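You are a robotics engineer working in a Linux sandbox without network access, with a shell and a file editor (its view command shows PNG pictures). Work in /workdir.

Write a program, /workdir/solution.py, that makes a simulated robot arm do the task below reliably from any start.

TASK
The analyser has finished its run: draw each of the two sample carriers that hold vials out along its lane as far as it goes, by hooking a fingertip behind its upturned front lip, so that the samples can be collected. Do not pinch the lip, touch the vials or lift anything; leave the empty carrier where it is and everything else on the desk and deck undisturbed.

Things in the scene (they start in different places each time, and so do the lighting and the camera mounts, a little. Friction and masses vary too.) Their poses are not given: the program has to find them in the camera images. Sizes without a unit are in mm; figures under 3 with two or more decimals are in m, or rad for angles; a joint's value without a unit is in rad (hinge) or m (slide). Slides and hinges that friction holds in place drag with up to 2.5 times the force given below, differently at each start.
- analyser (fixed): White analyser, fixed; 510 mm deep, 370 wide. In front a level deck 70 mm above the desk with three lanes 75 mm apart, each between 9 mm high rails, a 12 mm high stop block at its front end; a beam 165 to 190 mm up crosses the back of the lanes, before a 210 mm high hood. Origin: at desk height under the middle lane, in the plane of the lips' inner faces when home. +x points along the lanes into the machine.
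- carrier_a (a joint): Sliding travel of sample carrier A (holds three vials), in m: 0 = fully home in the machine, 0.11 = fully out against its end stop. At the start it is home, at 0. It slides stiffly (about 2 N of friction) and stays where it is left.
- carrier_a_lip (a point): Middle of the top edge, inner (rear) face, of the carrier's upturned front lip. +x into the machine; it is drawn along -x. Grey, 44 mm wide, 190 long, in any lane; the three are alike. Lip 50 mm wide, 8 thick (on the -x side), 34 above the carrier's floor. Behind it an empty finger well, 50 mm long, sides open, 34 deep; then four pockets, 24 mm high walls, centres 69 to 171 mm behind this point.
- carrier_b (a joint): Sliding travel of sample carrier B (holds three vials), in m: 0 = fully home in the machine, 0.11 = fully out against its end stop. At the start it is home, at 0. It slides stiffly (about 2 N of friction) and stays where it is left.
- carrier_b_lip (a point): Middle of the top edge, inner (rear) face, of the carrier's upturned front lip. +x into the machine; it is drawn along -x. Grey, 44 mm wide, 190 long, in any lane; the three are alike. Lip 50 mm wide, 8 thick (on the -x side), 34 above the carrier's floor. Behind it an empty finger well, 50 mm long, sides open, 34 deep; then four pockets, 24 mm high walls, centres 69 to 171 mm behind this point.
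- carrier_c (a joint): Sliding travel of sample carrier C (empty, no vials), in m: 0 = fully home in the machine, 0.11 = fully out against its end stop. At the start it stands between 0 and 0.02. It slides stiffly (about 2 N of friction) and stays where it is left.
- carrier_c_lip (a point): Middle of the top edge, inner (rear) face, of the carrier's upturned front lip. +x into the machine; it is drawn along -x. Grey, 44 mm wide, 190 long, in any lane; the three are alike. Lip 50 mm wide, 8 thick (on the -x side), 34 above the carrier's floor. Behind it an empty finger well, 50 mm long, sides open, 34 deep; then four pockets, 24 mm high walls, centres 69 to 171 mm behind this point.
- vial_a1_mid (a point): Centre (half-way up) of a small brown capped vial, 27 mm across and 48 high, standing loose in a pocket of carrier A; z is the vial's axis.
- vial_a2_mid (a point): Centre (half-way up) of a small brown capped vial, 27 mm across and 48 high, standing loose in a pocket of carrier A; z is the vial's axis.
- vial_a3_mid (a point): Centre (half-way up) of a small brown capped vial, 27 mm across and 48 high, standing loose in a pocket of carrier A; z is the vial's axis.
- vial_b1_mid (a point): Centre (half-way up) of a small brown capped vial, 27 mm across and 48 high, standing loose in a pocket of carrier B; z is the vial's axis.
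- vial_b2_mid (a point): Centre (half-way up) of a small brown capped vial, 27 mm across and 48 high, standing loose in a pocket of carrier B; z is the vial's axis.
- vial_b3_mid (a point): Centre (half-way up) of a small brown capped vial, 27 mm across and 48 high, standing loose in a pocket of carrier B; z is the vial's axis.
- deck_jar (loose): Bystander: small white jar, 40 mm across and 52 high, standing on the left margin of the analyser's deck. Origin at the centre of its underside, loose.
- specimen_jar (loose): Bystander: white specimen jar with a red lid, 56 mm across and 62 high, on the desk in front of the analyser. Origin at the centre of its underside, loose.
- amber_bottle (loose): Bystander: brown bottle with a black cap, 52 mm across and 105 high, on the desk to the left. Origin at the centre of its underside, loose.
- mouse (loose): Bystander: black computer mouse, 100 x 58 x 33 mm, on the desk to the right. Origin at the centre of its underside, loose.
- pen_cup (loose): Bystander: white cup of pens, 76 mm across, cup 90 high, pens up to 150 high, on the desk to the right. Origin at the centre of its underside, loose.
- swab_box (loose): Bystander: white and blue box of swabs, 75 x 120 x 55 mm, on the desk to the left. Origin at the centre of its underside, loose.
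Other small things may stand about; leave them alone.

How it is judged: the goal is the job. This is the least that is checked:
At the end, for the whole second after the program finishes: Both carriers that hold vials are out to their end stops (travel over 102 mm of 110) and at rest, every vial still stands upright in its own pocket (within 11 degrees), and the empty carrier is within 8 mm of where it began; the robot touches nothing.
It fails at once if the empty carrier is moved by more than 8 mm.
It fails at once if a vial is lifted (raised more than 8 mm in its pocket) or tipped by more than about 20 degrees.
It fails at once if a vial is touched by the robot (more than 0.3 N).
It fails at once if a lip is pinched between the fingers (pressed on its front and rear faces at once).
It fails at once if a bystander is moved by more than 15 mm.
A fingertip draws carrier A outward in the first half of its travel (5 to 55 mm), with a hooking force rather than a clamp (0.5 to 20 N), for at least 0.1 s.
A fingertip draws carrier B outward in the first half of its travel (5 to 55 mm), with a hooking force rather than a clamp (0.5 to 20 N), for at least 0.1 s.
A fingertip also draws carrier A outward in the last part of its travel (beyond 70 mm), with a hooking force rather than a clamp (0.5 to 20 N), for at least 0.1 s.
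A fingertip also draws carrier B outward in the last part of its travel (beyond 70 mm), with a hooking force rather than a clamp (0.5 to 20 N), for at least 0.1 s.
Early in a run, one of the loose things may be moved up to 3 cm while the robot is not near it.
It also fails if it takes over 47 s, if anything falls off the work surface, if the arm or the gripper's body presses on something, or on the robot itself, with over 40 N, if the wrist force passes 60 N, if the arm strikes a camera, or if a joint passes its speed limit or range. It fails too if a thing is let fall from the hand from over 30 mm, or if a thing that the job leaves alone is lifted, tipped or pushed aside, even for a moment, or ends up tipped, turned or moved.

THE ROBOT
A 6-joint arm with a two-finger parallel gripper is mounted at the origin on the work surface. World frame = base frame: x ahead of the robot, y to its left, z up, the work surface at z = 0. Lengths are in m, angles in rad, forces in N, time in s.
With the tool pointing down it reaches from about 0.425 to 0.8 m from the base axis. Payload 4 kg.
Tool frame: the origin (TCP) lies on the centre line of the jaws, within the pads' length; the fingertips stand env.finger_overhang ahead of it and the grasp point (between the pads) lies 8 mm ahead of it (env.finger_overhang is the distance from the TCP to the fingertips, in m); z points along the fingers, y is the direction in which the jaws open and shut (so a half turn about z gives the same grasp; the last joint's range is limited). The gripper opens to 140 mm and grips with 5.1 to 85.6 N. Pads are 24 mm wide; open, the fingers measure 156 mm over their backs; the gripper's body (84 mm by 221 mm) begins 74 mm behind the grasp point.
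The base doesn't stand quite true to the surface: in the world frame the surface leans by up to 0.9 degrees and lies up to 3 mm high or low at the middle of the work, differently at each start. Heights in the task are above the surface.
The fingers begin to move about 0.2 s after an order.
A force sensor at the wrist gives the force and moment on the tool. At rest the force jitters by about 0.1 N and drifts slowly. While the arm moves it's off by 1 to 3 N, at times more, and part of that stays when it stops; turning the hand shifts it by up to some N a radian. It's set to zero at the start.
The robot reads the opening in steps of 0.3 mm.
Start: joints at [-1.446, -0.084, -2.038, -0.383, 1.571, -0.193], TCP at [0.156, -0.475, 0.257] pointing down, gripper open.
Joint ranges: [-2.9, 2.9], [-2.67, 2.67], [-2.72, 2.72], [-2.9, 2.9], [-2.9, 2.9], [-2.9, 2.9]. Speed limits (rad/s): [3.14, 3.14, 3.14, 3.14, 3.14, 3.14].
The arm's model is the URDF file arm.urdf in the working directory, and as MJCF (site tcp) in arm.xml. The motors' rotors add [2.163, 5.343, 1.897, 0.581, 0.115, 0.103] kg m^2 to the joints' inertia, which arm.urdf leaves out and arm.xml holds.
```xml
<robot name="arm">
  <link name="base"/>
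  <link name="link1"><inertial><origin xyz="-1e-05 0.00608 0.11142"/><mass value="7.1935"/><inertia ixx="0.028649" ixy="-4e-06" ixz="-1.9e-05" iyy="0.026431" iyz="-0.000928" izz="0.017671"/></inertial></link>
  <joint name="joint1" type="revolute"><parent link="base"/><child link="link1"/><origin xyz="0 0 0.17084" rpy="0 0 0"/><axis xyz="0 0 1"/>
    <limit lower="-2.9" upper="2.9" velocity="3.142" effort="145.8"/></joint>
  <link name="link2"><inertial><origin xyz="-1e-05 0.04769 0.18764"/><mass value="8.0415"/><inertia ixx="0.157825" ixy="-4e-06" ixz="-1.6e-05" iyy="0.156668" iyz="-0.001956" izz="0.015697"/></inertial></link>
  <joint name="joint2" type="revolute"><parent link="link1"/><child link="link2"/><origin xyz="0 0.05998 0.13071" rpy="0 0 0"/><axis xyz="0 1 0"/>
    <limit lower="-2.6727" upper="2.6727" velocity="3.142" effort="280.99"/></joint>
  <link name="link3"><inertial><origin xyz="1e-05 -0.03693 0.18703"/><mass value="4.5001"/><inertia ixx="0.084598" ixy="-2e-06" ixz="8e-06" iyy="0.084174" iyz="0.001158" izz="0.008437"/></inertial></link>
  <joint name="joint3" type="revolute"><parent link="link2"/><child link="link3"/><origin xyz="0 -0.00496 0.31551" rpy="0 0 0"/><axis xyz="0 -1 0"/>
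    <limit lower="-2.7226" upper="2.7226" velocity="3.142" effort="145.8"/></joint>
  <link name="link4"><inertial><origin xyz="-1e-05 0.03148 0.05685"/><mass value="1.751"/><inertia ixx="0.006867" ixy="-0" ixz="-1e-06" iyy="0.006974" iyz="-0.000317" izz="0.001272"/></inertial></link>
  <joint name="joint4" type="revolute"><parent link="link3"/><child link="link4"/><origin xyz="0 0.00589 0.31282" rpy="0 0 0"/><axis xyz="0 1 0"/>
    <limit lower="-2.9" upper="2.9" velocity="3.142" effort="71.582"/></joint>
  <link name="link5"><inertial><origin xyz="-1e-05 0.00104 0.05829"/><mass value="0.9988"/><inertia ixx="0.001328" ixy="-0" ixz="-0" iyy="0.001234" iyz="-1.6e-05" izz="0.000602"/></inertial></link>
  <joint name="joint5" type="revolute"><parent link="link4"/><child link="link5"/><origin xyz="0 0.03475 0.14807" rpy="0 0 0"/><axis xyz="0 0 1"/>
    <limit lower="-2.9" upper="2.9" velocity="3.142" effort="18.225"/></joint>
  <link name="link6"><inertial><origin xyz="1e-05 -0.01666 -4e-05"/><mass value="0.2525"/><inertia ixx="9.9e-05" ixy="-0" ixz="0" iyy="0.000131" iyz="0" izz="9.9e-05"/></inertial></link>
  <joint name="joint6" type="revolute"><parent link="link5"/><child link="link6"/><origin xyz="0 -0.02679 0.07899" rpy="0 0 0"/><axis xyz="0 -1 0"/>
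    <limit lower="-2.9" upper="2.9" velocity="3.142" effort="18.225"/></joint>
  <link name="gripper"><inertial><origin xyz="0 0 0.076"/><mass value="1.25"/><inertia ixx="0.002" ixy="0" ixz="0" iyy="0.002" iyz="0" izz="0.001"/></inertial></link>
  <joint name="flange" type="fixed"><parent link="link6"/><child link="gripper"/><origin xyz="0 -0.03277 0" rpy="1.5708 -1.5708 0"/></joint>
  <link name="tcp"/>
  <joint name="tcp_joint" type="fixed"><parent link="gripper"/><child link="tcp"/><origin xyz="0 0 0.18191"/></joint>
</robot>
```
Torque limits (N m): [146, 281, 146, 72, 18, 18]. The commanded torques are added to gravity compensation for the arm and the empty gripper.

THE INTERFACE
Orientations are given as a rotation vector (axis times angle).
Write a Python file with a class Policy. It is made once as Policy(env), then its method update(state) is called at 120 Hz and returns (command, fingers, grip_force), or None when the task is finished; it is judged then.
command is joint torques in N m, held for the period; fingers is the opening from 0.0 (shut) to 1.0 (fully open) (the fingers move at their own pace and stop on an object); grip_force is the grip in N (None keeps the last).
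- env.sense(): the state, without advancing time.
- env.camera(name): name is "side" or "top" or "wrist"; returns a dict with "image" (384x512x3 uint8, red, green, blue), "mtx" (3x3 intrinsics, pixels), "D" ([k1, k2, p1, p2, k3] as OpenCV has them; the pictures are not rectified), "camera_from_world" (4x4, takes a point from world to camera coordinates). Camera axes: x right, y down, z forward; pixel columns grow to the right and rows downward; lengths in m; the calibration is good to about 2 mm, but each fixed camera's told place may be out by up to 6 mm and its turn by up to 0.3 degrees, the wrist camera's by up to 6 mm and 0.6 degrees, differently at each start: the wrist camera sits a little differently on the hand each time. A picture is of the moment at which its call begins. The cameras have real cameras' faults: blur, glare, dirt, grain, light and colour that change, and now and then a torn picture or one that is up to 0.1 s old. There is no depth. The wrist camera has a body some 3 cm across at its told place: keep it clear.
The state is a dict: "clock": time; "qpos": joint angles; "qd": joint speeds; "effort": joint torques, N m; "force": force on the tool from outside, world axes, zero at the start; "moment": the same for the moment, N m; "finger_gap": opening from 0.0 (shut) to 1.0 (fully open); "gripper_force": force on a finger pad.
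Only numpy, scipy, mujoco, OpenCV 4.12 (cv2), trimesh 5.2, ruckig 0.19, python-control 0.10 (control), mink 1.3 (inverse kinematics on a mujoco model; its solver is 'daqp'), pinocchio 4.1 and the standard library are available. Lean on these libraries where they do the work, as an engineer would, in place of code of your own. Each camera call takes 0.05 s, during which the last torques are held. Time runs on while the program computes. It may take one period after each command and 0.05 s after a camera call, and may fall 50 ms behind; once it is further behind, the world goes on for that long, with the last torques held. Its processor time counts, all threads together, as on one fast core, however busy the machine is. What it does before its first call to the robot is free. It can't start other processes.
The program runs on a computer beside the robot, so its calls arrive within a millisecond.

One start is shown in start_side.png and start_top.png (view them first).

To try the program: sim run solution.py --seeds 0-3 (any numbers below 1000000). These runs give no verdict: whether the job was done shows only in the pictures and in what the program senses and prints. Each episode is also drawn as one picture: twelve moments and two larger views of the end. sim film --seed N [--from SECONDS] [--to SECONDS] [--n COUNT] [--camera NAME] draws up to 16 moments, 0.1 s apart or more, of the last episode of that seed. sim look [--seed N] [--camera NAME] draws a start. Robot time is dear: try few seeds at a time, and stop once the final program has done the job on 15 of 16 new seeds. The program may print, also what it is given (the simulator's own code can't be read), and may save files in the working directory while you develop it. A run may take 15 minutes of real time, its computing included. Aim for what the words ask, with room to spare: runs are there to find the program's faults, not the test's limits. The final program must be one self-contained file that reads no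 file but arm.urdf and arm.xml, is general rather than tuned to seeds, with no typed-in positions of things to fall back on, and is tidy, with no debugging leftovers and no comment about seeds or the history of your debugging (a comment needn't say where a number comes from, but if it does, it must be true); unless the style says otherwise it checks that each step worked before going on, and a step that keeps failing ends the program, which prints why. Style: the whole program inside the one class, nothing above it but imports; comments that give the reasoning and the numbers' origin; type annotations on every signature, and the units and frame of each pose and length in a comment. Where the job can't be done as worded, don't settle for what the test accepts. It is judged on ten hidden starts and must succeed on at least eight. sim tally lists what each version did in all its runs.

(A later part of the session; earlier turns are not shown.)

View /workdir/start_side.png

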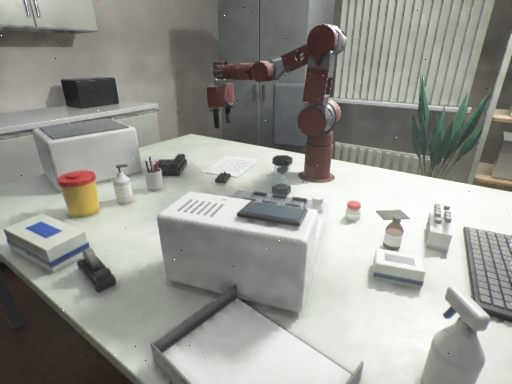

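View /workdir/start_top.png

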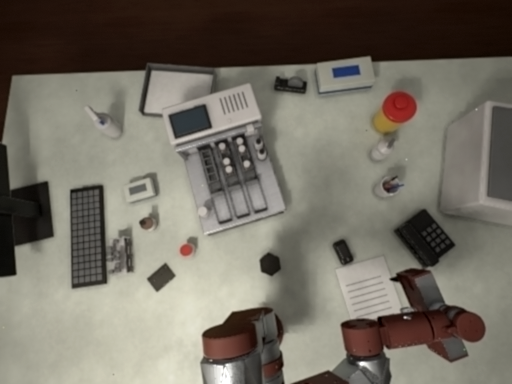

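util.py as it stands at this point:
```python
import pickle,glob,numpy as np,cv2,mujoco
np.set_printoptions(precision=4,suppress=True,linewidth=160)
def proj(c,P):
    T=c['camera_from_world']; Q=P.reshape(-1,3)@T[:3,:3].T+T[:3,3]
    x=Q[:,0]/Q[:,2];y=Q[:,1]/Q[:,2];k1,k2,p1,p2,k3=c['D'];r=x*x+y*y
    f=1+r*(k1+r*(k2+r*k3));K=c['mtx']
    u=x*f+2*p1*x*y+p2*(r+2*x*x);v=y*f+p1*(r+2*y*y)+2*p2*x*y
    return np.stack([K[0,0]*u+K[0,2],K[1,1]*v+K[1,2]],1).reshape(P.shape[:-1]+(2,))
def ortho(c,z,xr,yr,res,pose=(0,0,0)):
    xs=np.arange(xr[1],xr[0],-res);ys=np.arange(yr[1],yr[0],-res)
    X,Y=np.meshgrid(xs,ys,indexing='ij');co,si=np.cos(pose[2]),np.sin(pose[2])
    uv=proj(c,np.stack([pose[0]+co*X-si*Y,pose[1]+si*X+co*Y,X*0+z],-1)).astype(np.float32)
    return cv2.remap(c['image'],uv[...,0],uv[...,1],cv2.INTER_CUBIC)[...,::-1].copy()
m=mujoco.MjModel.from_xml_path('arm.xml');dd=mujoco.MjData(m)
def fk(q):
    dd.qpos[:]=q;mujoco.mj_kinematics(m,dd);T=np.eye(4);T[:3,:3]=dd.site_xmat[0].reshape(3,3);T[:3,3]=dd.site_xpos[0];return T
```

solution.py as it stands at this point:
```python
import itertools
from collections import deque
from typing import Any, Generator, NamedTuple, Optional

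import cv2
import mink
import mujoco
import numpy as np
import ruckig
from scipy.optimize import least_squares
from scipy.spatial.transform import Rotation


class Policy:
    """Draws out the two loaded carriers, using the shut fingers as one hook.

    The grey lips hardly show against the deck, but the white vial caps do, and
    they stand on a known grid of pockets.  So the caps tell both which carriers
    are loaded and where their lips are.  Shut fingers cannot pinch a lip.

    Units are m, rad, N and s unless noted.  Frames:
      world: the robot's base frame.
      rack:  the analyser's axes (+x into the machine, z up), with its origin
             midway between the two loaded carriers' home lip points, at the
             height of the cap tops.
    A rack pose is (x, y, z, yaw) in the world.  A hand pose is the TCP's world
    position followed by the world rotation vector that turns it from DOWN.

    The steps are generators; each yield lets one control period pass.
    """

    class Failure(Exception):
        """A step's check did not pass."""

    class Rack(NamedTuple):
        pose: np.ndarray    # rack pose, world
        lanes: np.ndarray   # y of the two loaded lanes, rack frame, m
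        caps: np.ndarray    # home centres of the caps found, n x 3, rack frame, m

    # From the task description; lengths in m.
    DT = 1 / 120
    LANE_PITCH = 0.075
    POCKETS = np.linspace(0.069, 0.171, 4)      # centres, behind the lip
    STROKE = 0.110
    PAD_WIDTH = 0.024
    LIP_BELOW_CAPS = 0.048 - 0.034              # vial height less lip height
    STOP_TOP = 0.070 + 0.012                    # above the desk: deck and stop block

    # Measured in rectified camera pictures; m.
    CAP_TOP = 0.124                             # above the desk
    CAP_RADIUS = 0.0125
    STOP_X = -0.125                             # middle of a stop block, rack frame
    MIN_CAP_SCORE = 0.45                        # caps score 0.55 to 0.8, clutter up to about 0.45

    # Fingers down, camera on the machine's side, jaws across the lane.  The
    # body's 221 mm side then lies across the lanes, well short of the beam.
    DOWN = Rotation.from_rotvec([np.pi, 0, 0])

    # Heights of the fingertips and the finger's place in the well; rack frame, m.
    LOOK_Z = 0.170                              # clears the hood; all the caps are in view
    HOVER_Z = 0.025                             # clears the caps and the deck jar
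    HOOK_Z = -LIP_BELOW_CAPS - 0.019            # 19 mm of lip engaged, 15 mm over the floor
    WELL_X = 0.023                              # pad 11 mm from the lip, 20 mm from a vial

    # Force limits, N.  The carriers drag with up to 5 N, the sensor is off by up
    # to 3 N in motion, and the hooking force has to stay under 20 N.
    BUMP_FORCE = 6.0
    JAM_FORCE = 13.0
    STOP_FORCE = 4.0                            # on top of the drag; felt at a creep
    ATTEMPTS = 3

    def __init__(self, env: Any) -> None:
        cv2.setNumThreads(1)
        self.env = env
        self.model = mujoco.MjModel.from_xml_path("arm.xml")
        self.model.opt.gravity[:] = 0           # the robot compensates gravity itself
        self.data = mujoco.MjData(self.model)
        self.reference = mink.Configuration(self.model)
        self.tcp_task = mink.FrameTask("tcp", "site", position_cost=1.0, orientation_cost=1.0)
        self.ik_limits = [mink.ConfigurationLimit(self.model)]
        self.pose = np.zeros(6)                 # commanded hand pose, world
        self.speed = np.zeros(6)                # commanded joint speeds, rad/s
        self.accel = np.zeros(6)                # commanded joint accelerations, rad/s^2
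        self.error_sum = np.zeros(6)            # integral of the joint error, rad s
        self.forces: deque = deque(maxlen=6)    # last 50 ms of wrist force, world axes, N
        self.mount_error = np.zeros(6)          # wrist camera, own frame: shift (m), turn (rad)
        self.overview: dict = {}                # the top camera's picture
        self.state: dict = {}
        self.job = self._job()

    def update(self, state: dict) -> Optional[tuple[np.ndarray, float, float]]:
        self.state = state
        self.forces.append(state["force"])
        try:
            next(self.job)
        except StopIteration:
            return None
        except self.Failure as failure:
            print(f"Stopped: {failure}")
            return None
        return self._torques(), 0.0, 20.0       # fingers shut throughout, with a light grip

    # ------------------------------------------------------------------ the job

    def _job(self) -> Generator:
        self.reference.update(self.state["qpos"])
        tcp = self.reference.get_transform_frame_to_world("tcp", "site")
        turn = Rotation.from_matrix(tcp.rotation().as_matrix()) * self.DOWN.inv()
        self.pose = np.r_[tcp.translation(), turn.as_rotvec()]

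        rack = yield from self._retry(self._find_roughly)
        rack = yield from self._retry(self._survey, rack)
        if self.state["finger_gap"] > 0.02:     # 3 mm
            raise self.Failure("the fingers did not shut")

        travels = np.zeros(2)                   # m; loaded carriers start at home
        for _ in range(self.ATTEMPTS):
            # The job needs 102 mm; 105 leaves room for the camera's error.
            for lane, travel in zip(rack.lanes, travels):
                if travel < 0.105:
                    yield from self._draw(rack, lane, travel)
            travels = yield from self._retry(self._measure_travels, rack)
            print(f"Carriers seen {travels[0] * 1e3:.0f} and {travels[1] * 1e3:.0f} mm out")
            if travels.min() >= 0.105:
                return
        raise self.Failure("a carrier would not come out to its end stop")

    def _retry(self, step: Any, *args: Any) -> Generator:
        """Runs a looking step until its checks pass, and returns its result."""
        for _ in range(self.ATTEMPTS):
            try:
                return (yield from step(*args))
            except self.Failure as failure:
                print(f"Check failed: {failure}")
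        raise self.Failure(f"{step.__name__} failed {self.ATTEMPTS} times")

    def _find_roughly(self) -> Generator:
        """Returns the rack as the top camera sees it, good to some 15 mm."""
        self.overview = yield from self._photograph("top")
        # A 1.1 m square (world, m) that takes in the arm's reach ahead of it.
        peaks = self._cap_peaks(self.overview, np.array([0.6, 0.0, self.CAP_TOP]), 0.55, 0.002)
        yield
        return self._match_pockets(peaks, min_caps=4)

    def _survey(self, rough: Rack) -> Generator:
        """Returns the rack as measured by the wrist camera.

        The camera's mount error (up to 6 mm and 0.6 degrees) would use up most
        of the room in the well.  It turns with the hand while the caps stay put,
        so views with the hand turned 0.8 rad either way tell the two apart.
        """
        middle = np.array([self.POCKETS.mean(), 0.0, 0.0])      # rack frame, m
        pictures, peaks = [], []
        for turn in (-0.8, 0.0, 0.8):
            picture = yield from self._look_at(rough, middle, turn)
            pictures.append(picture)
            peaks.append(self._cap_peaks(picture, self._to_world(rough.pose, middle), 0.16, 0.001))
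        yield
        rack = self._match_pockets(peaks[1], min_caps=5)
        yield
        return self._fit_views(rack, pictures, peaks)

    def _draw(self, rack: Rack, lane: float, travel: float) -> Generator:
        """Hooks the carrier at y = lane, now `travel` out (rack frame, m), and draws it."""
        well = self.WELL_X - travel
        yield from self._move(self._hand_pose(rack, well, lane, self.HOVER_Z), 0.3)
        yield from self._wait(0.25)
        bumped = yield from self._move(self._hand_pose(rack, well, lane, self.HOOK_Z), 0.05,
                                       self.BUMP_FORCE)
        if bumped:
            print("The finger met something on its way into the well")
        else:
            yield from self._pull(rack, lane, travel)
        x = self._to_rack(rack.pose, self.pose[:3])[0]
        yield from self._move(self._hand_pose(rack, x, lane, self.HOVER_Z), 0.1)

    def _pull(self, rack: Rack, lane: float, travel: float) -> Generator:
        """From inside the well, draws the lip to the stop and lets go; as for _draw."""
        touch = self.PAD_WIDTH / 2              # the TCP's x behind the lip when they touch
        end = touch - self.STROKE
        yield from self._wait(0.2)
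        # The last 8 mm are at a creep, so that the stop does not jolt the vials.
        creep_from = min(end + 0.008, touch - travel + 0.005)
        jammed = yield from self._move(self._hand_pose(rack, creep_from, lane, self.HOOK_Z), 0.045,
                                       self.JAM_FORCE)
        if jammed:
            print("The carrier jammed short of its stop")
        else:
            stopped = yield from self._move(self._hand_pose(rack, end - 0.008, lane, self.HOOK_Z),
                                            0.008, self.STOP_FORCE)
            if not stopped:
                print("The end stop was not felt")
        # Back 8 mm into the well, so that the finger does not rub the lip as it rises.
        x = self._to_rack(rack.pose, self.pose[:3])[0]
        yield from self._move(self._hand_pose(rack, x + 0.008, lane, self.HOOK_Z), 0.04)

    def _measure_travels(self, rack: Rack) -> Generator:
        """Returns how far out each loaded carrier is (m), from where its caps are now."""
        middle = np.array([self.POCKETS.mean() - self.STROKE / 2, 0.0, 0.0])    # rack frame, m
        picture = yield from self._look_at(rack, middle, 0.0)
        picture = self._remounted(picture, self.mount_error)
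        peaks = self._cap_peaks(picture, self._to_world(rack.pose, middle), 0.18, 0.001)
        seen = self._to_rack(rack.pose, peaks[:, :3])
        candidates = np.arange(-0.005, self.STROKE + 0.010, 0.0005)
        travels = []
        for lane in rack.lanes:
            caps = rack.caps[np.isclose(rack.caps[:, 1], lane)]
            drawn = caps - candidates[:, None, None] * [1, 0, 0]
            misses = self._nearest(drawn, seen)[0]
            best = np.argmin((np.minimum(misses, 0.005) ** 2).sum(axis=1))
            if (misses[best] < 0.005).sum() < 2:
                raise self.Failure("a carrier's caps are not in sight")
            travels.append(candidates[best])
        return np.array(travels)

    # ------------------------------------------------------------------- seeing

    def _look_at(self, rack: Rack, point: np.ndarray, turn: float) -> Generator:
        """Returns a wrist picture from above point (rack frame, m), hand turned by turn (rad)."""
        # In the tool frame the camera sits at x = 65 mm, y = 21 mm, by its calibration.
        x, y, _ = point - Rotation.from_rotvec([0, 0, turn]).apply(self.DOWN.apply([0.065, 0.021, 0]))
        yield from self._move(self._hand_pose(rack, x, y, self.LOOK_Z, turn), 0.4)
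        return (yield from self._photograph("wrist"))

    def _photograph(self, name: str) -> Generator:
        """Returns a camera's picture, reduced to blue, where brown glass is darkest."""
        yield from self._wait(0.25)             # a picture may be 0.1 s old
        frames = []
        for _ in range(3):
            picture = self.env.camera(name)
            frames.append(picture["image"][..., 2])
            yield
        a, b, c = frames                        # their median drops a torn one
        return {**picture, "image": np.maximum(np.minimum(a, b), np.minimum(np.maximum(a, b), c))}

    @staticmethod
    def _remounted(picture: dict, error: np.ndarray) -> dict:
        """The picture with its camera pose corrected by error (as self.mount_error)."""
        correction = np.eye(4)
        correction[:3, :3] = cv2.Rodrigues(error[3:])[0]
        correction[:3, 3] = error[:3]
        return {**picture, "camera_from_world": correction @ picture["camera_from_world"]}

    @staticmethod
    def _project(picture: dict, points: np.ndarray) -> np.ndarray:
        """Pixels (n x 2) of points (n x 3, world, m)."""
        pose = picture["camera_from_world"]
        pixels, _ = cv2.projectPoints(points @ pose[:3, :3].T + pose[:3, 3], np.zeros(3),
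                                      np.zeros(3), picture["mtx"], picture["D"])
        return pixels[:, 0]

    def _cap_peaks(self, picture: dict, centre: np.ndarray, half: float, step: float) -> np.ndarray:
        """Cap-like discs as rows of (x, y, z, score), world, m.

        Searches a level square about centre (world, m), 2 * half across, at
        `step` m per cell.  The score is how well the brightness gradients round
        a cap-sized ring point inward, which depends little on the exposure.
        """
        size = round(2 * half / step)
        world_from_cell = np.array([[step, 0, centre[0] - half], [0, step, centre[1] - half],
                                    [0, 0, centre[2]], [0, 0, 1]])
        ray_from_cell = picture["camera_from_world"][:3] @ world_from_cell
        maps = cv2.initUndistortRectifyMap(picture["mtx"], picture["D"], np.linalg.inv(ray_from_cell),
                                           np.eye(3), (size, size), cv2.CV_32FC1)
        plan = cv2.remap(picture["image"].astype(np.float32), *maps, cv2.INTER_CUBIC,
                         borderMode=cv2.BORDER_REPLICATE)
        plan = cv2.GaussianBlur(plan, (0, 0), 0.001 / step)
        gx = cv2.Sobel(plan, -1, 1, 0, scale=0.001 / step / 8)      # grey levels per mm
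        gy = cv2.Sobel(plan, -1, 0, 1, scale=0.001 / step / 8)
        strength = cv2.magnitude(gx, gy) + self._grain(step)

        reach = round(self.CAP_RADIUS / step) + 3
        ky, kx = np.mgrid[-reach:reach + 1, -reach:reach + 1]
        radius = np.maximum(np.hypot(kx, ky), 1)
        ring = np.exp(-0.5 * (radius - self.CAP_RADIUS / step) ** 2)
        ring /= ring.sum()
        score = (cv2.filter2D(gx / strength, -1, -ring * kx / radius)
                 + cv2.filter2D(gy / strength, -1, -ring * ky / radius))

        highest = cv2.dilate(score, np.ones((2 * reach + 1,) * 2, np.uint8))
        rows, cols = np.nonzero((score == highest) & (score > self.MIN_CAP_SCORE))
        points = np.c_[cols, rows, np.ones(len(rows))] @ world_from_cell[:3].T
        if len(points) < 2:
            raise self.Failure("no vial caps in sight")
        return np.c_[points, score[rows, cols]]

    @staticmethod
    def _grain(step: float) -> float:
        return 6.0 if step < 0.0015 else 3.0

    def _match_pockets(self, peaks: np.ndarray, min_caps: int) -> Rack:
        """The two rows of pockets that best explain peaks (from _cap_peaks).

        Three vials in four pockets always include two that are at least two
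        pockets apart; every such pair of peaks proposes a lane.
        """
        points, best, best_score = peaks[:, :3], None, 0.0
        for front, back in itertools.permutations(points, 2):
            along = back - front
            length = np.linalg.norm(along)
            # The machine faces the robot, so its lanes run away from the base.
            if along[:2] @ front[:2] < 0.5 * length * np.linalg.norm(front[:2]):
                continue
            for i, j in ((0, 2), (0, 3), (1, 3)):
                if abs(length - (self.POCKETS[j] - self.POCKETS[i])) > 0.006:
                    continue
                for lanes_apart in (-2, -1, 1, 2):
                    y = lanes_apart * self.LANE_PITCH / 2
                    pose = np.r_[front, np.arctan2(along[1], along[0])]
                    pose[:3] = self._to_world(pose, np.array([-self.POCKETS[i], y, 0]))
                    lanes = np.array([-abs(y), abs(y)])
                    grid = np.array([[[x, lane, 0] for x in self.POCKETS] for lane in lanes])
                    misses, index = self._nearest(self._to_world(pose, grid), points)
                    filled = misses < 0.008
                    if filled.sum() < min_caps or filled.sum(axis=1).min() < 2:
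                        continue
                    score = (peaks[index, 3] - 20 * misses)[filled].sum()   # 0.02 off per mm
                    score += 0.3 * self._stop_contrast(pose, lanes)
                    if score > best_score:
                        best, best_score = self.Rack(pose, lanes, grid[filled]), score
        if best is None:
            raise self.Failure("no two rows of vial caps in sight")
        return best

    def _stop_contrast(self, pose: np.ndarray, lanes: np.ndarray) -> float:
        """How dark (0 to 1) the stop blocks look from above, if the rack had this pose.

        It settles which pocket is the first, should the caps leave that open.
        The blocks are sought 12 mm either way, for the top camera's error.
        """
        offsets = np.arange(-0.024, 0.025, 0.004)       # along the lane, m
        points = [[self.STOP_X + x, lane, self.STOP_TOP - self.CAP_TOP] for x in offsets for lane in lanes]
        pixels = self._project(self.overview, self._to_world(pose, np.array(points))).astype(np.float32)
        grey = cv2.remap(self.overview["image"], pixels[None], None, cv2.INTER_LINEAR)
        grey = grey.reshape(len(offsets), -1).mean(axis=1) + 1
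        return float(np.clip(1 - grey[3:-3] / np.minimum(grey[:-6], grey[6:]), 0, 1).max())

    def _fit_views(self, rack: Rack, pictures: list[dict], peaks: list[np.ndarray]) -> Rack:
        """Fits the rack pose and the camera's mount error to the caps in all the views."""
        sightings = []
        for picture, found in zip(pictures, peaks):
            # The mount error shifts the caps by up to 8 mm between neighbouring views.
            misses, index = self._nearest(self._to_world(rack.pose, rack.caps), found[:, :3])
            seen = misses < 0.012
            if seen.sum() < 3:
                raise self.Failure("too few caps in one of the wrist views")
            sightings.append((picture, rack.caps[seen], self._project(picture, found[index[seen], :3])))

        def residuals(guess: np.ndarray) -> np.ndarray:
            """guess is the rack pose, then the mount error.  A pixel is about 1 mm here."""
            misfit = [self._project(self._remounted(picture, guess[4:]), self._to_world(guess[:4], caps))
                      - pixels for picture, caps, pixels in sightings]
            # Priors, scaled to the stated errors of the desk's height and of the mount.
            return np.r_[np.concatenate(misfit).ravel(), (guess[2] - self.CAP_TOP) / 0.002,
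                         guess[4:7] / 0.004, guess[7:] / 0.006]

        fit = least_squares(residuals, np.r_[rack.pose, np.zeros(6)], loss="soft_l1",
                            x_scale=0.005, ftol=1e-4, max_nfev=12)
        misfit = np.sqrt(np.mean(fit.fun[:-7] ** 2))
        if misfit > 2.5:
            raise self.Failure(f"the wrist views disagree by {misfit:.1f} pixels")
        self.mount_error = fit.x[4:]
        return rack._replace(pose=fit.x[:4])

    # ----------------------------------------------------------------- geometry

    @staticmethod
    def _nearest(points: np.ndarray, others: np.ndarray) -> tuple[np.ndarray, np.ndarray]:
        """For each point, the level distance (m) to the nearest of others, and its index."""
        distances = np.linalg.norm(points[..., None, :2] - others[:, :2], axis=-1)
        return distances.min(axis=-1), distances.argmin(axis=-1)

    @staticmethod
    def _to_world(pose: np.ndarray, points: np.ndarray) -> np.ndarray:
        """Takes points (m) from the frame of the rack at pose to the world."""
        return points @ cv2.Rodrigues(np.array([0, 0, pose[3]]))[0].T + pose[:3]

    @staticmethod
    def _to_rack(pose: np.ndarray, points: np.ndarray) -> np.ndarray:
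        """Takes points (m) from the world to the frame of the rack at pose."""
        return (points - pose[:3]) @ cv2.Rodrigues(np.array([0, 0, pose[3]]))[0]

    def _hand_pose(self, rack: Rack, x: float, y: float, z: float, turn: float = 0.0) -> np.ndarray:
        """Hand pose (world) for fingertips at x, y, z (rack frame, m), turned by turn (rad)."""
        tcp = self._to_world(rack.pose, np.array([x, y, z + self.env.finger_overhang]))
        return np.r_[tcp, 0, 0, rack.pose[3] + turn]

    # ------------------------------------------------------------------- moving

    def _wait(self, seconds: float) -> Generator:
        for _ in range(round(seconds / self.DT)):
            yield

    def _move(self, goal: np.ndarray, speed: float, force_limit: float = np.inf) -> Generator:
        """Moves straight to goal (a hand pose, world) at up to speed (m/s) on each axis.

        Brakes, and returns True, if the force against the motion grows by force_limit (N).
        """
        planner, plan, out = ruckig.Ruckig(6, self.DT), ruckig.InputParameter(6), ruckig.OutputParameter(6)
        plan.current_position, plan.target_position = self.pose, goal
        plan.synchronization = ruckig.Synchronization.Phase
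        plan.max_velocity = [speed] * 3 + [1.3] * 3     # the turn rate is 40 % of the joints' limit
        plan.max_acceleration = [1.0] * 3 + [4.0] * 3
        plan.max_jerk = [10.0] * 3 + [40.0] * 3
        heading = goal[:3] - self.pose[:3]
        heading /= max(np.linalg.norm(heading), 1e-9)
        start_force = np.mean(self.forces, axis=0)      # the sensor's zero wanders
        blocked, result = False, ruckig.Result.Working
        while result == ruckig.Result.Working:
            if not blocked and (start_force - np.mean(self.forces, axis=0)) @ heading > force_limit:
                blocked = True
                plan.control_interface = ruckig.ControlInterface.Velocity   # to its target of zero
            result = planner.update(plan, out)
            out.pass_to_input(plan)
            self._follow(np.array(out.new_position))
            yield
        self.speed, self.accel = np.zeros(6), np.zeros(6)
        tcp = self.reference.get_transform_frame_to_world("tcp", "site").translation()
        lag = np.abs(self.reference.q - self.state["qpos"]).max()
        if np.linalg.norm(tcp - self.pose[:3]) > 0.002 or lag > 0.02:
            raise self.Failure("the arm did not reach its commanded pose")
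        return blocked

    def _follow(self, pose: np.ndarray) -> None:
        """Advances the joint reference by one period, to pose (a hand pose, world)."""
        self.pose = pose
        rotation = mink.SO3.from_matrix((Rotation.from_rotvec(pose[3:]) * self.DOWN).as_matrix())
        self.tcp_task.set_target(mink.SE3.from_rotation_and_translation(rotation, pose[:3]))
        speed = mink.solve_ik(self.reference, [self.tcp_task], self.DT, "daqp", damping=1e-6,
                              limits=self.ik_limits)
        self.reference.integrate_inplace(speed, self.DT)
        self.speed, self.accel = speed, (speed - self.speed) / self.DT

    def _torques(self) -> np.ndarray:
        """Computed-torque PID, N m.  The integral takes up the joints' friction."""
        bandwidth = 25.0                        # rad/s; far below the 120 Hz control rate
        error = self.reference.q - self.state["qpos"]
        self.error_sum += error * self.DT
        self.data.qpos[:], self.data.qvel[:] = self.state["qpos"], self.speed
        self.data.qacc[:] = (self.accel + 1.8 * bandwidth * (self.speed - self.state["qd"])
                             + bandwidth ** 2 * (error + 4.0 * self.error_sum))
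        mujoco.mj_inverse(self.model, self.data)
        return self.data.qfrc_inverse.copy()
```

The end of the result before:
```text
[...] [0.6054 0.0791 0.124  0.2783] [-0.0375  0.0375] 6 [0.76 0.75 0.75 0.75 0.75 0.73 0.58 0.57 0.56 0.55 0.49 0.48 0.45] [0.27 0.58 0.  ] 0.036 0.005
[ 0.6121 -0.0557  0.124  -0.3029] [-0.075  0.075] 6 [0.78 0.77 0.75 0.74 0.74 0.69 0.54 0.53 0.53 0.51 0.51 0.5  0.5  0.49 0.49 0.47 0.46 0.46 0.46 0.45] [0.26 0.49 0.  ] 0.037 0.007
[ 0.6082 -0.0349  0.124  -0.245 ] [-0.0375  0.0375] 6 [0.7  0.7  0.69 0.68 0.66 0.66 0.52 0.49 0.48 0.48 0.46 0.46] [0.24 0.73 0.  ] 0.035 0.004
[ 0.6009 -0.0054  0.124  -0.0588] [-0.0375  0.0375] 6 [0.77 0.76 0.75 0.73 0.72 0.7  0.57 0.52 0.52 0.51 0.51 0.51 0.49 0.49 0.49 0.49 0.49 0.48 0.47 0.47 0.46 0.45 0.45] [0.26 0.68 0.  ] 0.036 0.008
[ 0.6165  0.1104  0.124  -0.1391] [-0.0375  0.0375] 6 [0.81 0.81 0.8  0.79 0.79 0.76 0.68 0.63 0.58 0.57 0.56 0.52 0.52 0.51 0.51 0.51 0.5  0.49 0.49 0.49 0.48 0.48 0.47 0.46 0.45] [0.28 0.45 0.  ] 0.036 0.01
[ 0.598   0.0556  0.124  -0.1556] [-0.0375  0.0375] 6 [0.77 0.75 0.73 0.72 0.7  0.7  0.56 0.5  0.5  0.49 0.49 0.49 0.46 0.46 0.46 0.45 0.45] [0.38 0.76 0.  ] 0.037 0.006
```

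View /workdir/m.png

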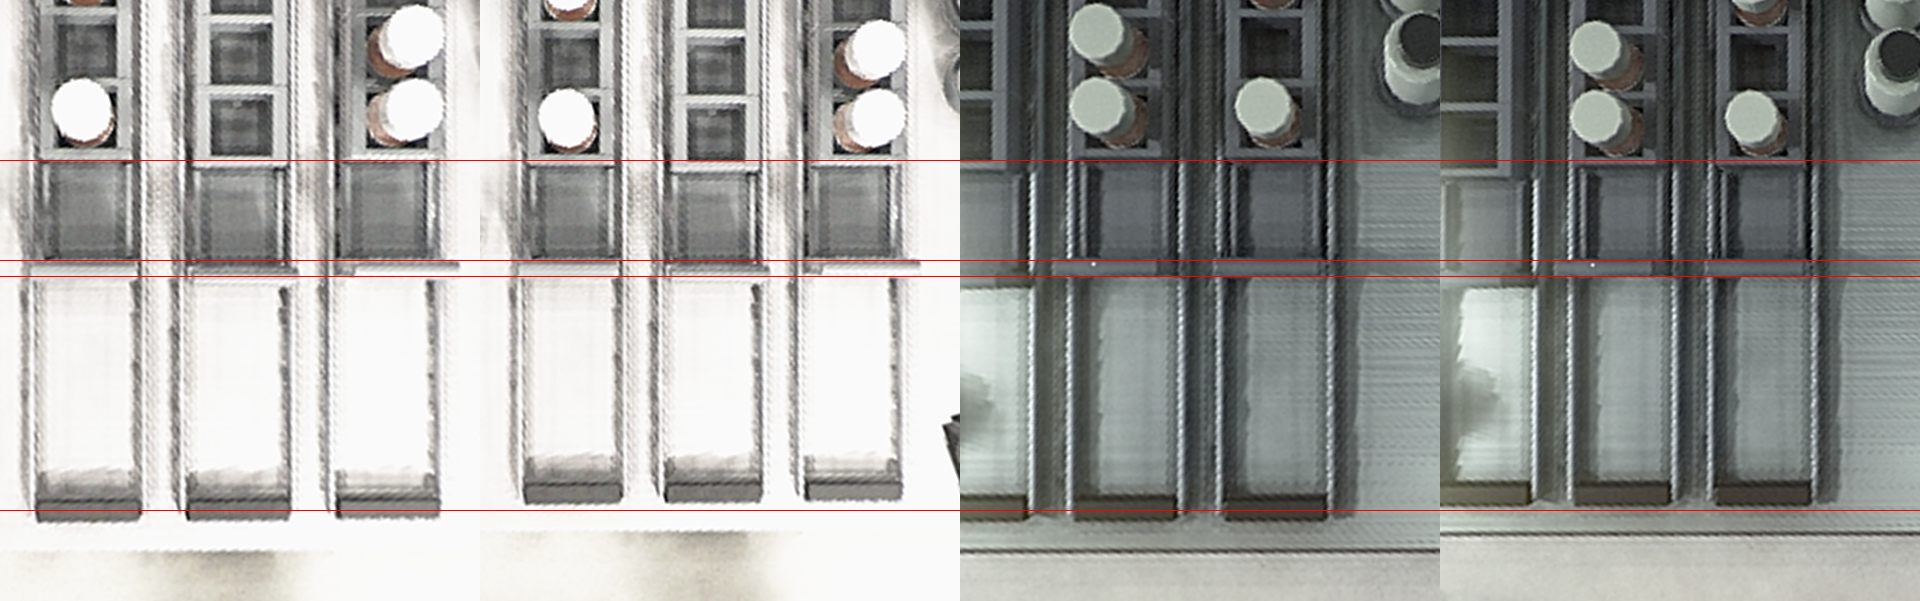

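```bash
cd /workdir; python - <<'E'
s=open('solution.py').read()
s=s.replace('''        gx = cv2.Sobel(plan, -1, 1, 0, scale=0.001 / step / 8)      # grey levels per mm
        gy = cv2.Sobel(plan, -1, 0, 1, scale=0.001 / step / 8)
        strength = cv2.magnitude(gx, gy) + self._grain(step)
''','''        gx = cv2.Sobel(plan, -1, 1, 0, scale=1 / 8)     # grey levels per cell
        gy = cv2.Sobel(plan, -1, 0, 1, scale=1 / 8)
        strength = cv2.magnitude(gx, gy) + 6.0          # the offset mutes the grain
''')
s=s.replace('''    @staticmethod
    def _grain(step: float) -> float:
        return 6.0 if step < 0.0015 else 3.0

''','')
s=s.replace("# caps score 0.55 to 0.8, clutter up to about 0.45","# caps score 0.55 to 0.8; the grid weeds out clutter")
open('solution.py','w').write(s)
E
cat > tail.txt <<'E'

import pickle, time
Base=Policy
class Policy(Base):
    def __init__(s,env):
        super().__init__(env); s.log=[]; s.pics=[]; s.rack=None; s.d2=mujoco.MjData(s.model); s.ev=[]
    def _photograph(s,name):
        p=yield from super()._photograph(name); s.pics.append(p); return p
    def _fit_views(s,r,a,b):
        print('peaks',[np.sort(x[:,3])[::-1][:8].round(2).tolist() for x in b])
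        s.rack=super()._fit_views(r,a,b); print('rack',s.rack.pose.round(4),s.rack.lanes,len(s.rack.caps),'mount',(s.mount_error*1e3).round(1)); return s.rack
    def _move(s,g,v,f=np.inf):
        b=yield from super()._move(g,v,f)
        if b: print('blocked',v,'at',(s._to_rack(s.rack.pose,s.pose[:3])*1e3).round(1))
        return b
    def update(s,st):
        r=super().update(st)
        if s.rack is not None:
            s.d2.qpos[:]=st['qpos']; mujoco.mj_kinematics(s.model,s.d2); P=s.rack.pose
            s.log.append(np.r_[st['clock'],s._to_rack(P,s.d2.site_xpos[0]),s._to_rack(P,s.pose[:3]),s._to_rack(P,st['force']+P[:3])])
        if r is None:
            k=f'data/r{int(time.time()*1000)}.pkl'; print(k)
            pickle.dump(dict(log=s.log,pics=s.pics,rack=tuple(s.rack or ()),mount=s.mount_error),open(k,'wb'))
        return r
E
cat > plot.py <<'E'
from util import *
import sys,matplotlib.pyplot as plt
fs=sorted(glob.glob('data/r*'))[-int(sys.argv[1]):]
f,a=plt.subplots(len(fs),3,figsize=(20,3.6*len(fs)),squeeze=False)
for r,n in zip(a,fs):
    L=np.array(pickle.load(open(n,'rb'))['log']);t=L[:,0]
    r[0].plot(t,L[:,1:4]*1e3);r[1].plot(t,(L[:,1:4]-L[:,4:7])*1e3);r[2].plot(t,L[:,7:])
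    for x in r:x.grid()
plt.tight_layout();plt.savefig('p.png')
E
cat solution.py tail.txt > dbg.py; sim run dbg.py --seeds 0-1; python plot.py 2
```

View /workdir/p.png

```text
seed 0: ran (23.12 s)
  peaks (forces smoothed over 0.04 s; joint_speed as a share of its limit): {'wrist_N': 15.5, 'joint_speed': 0.49}
  printed:
    peaks [[0.74, 0.73, 0.72, 0.72, 0.71, 0.69, 0.46], [0.73, 0.72, 0.71, 0.69, 0.68, 0.67], [0.73, 0.68, 0.67, 0.67, 0.66, 0.64, 0.47]]
    rack [ 0.6067 -0.0564  0.1241 -0.2862] [-0.075  0.075] 6 mount [ 0.7  3.6  0.2 -3.   0.1  0. ]
    blocked 0.008 at [-98.3 -75.  -14. ]
    blocked 0.008 at [-97.7  75.  -14. ]
    Carriers seen 109 and 109 mm out
    data/r1799222294142.pkl
seed 1: ran (23.3 s)
  peaks (forces smoothed over 0.04 s; joint_speed as a share of its limit): {'wrist_N': 17.13, 'joint_speed': 0.49}
  printed:
    peaks [[0.8, 0.8, 0.79, 0.78, 0.77, 0.77, 0.48, 0.48], [0.79, 0.79, 0.78, 0.78, 0.77, 0.77, 0.47, 0.46], [0.79, 0.78, 0.78, 0.78, 0.77, 0.77, 0.49, 0.48]]
    rack [0.6123 0.0723 0.1234 0.2746] [-0.0375  0.0375] 6 mount [-3.2  2.7  3.8 -1.7 -2.2 -0.5]
    blocked 0.008 at [-98.7 -37.5 -14. ]
    blocked 0.008 at [-98.3  37.5 -14. ]
    Carriers seen 109 and 109 mm out
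    data/r1799222294914.pkl
seed 0 drawn, picture: /workdir/pics/film_12_0.png
seed 1 drawn, picture: /workdir/pics/film_12_1.png
2 run
```

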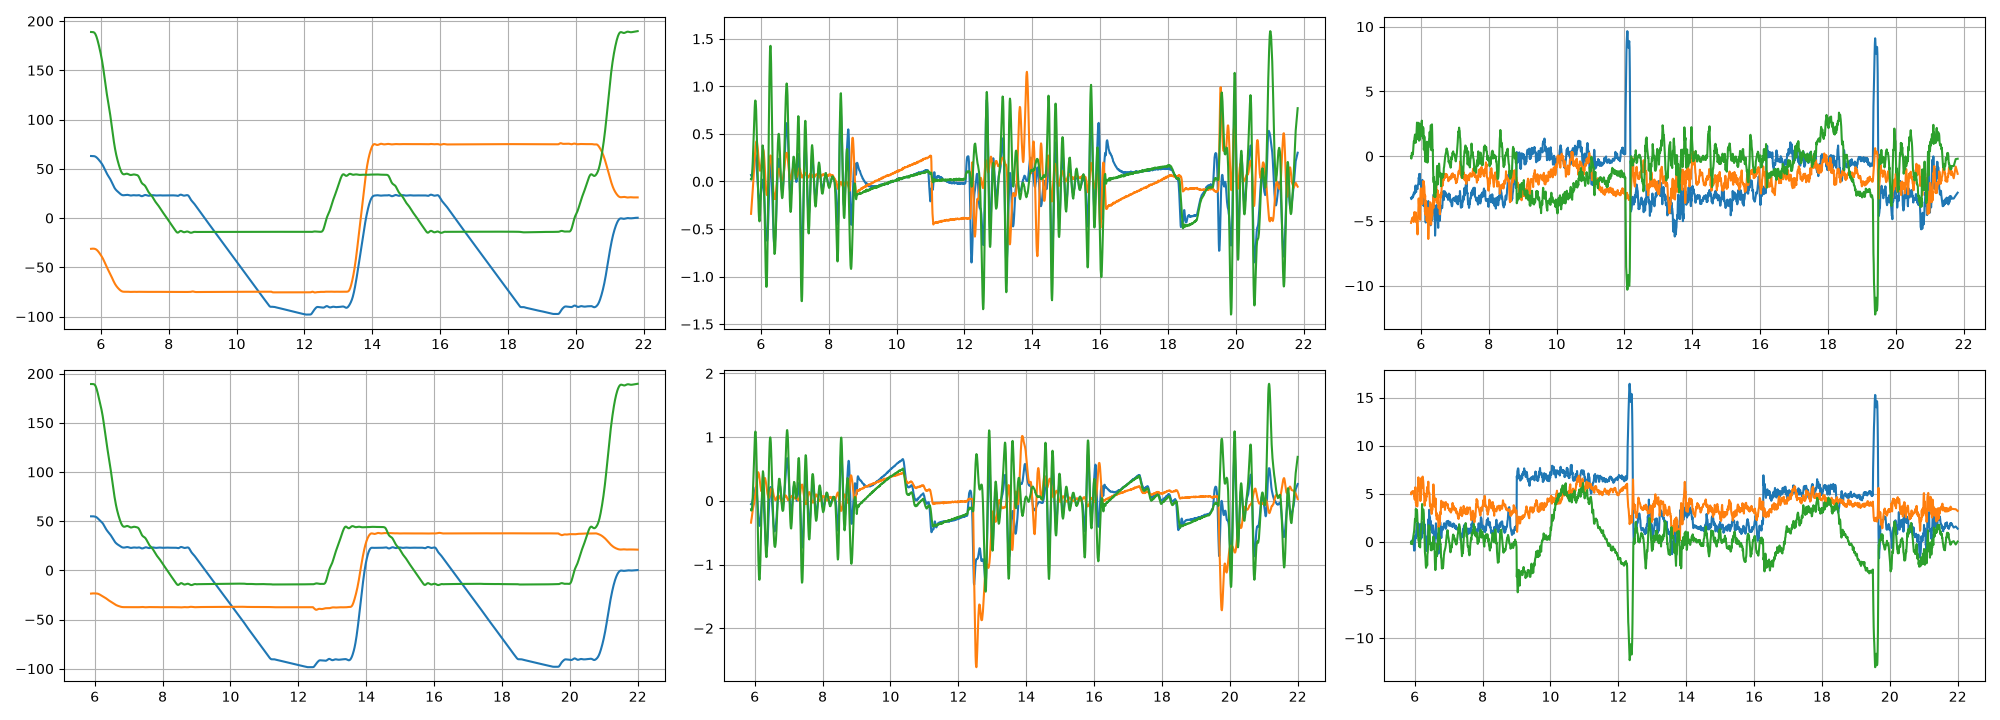

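View /workdir/pics/film_12_0.png

```bash
cd /workdir; python -c "
from util import *
L=np.array(pickle.load(open(sorted(glob.glob('data/r*'))[-1],'rb'))['log'])
k=(L[:,0]>12.18)&(L[:,0]<12.55);L[:,1:7]*=1e3;print(L[k].round(2))"
```

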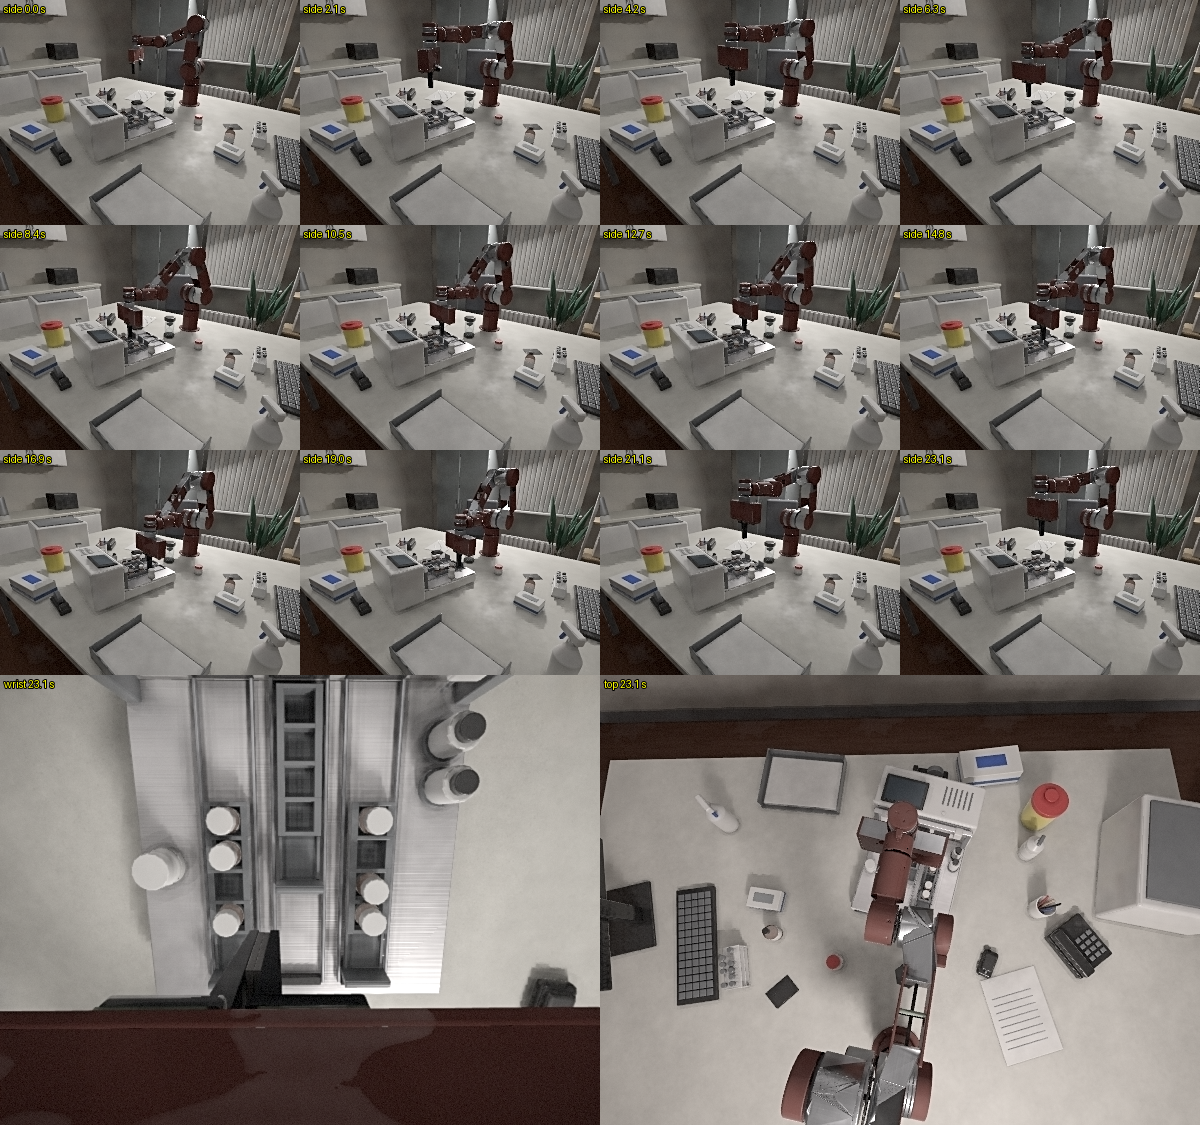

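```text
[[ 12.18 -97.77 -37.5  -14.23 -97.52 -37.5  -14.     6.47   5.58  -2.2 ]
 [ 12.19 -97.83 -37.51 -14.22 -97.59 -37.5  -14.     6.39   5.77  -2.15]
 [ 12.2  -97.9  -37.52 -14.22 -97.66 -37.5  -14.     6.57   5.78  -2.32]
 [ 12.21 -97.97 -37.52 -14.22 -97.73 -37.5  -14.     6.64   5.68  -2.13]
 [ 12.22 -98.04 -37.5  -14.22 -97.8  -37.5  -14.     6.83   5.56  -2.13]
 [ 12.22 -98.1  -37.51 -14.21 -97.87 -37.5  -14.     6.48   5.79  -1.99]
 [ 12.23 -98.17 -37.5  -14.21 -97.94 -37.5  -14.     6.42   5.96  -2.35]
 [ 12.24 -98.25 -37.51 -14.22 -98.01 -37.5  -14.     6.48   5.74  -2.21]
 [ 12.25 -98.31 -37.51 -14.21 -98.08 -37.5  -14.     6.56   5.86  -2.47]
 [ 12.26 -98.38 -37.51 -14.21 -98.15 -37.5  -14.     6.57   6.04  -2.45]
 [ 12.27 -98.44 -37.5  -14.21 -98.21 -37.5  -14.     7.63   5.06  -3.89]
 [ 12.28 -98.45 -37.49 -14.18 -98.28 -37.5  -14.     9.99   4.51  -5.73]
 [ 12.28 -98.46 -37.48 -14.15 -98.35 -37.5  -14.    10.99   4.11  -7.19]
 [ 12.29 -98.47 -37.48 -14.14 -98.42 -37.5  -14.    12.49   3.61  -8.34]
 [ 12.3  -98.48 -37.49 -14.14 -98.49 -37.5  -14.    13.48   3.45  -8.9 ]
 [ 12.31 -98.5  -37.47 -14.14 -98.55 -37.5  -14.    14.35   3.16  -9.76]
 [ 12.32 -98.49 -37.47 -14.12 -98.6  -37.5  -14.    15.19   2.65 -10.78]
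 [ 12.32 -98.51 -37.47 -14.11 -98.64 -37.5  -14.    16.24   2.2  -11.81]
 [ 12.33 -98.51 -37.47 -14.11 -98.65 -37.5  -14.    16.44   1.84 -12.32]
 [ 12.34 -98.5  -37.47 -14.11 -98.66 -37.5  -14.    16.08   2.02 -12.18]
 [ 12.35 -98.5  -37.48 -14.11 -98.66 -37.5  -14.    15.42   2.29 -11.28]
 [ 12.36 -98.5  -37.48 -14.12 -98.66 -37.5  -14.    14.85   2.69 -10.66]
 [ 12.37 -98.5  -37.47 -14.13 -98.65 -37.5  -14.    14.55   2.64 -10.71]
 [ 12.38 -98.5  -37.47 -14.12 -98.63 -37.5  -14.    14.81   2.33 -11.11]
 [ 12.38 -98.5  -37.47 -14.12 -98.59 -37.5  -14.    15.18   2.13 -11.55]
 [ 12.39 -98.5  -37.47 -14.11 -98.53 -37.5  -14.    15.38   1.99 -11.73]
 [ 12.4  -98.49 -37.47 -14.11 -98.44 -37.5  -14.    14.81   2.11 -11.28]
 [ 12.41 -98.49 -37.48 -14.12 -98.31 -37.5  -14.    13.3    2.79 -10.35]
 [ 12.42 -98.47 -37.48 -14.13 -98.14 -37.5  -14.    10.9    3.61  -8.5 ]
 [ 12.42 -98.45 -37.5  -14.16 -97.93 -37.5  -14.     7.22   5.16  -5.42]
 [ 12.43 -98.39 -37.55 -14.17 -97.68 -37.5  -14.     3.57   6.49  -1.5 ]
 [ 12.44 -98.35 -37.8  -14.16 -97.4  -37.5  -14.     1.63   5.4   -0.33]
 [ 12.45 -98.26 -38.16 -14.1  -97.1  -37.5  -14.     0.24   3.8    0.01]
 [ 12.46 -98.07 -38.49 -14.04 -96.77 -37.5  -14.    -0.21   3.43   0.1 ]
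 [ 12.47 -97.75 -38.75 -13.96 -96.44 -37.5  -14.     0.16   3.89   0.35]
 [ 12.48 -97.35 -39.01 -13.85 -96.09 -37.5  -14.     0.5    3.72  -0.19]
 [ 12.48 -96.94 -39.28 -13.74 -95.75 -37.5  -14.     0.84   3.85   0.28]
 [ 12.49 -96.51 -39.54 -13.62 -95.4  -37.5  -14.     1.07   3.16   0.79]
 [ 12.5  -96.1  -39.77 -13.51 -95.05 -37.5  -14.     1.31   2.99   1.37]
 [ 12.51 -95.69 -39.94 -13.42 -94.71 -37.5  -14.     1.37   3.07   1.95]
 [ 12.52 -95.3  -40.05 -13.34 -94.36 -37.5  -14.     1.42   2.9    2.07]
 [ 12.52 -94.93 -40.1  -13.29 -94.01 -37.5  -14.     1.41   2.66   1.39]
 [ 12.53 -94.58 -40.11 -13.27 -93.67 -37.5  -14.     1.34   2.5    1.27]
 [ 12.54 -94.24 -40.06 -13.28 -93.32 -37.5  -14.     1.24   2.91   1.22]]
```

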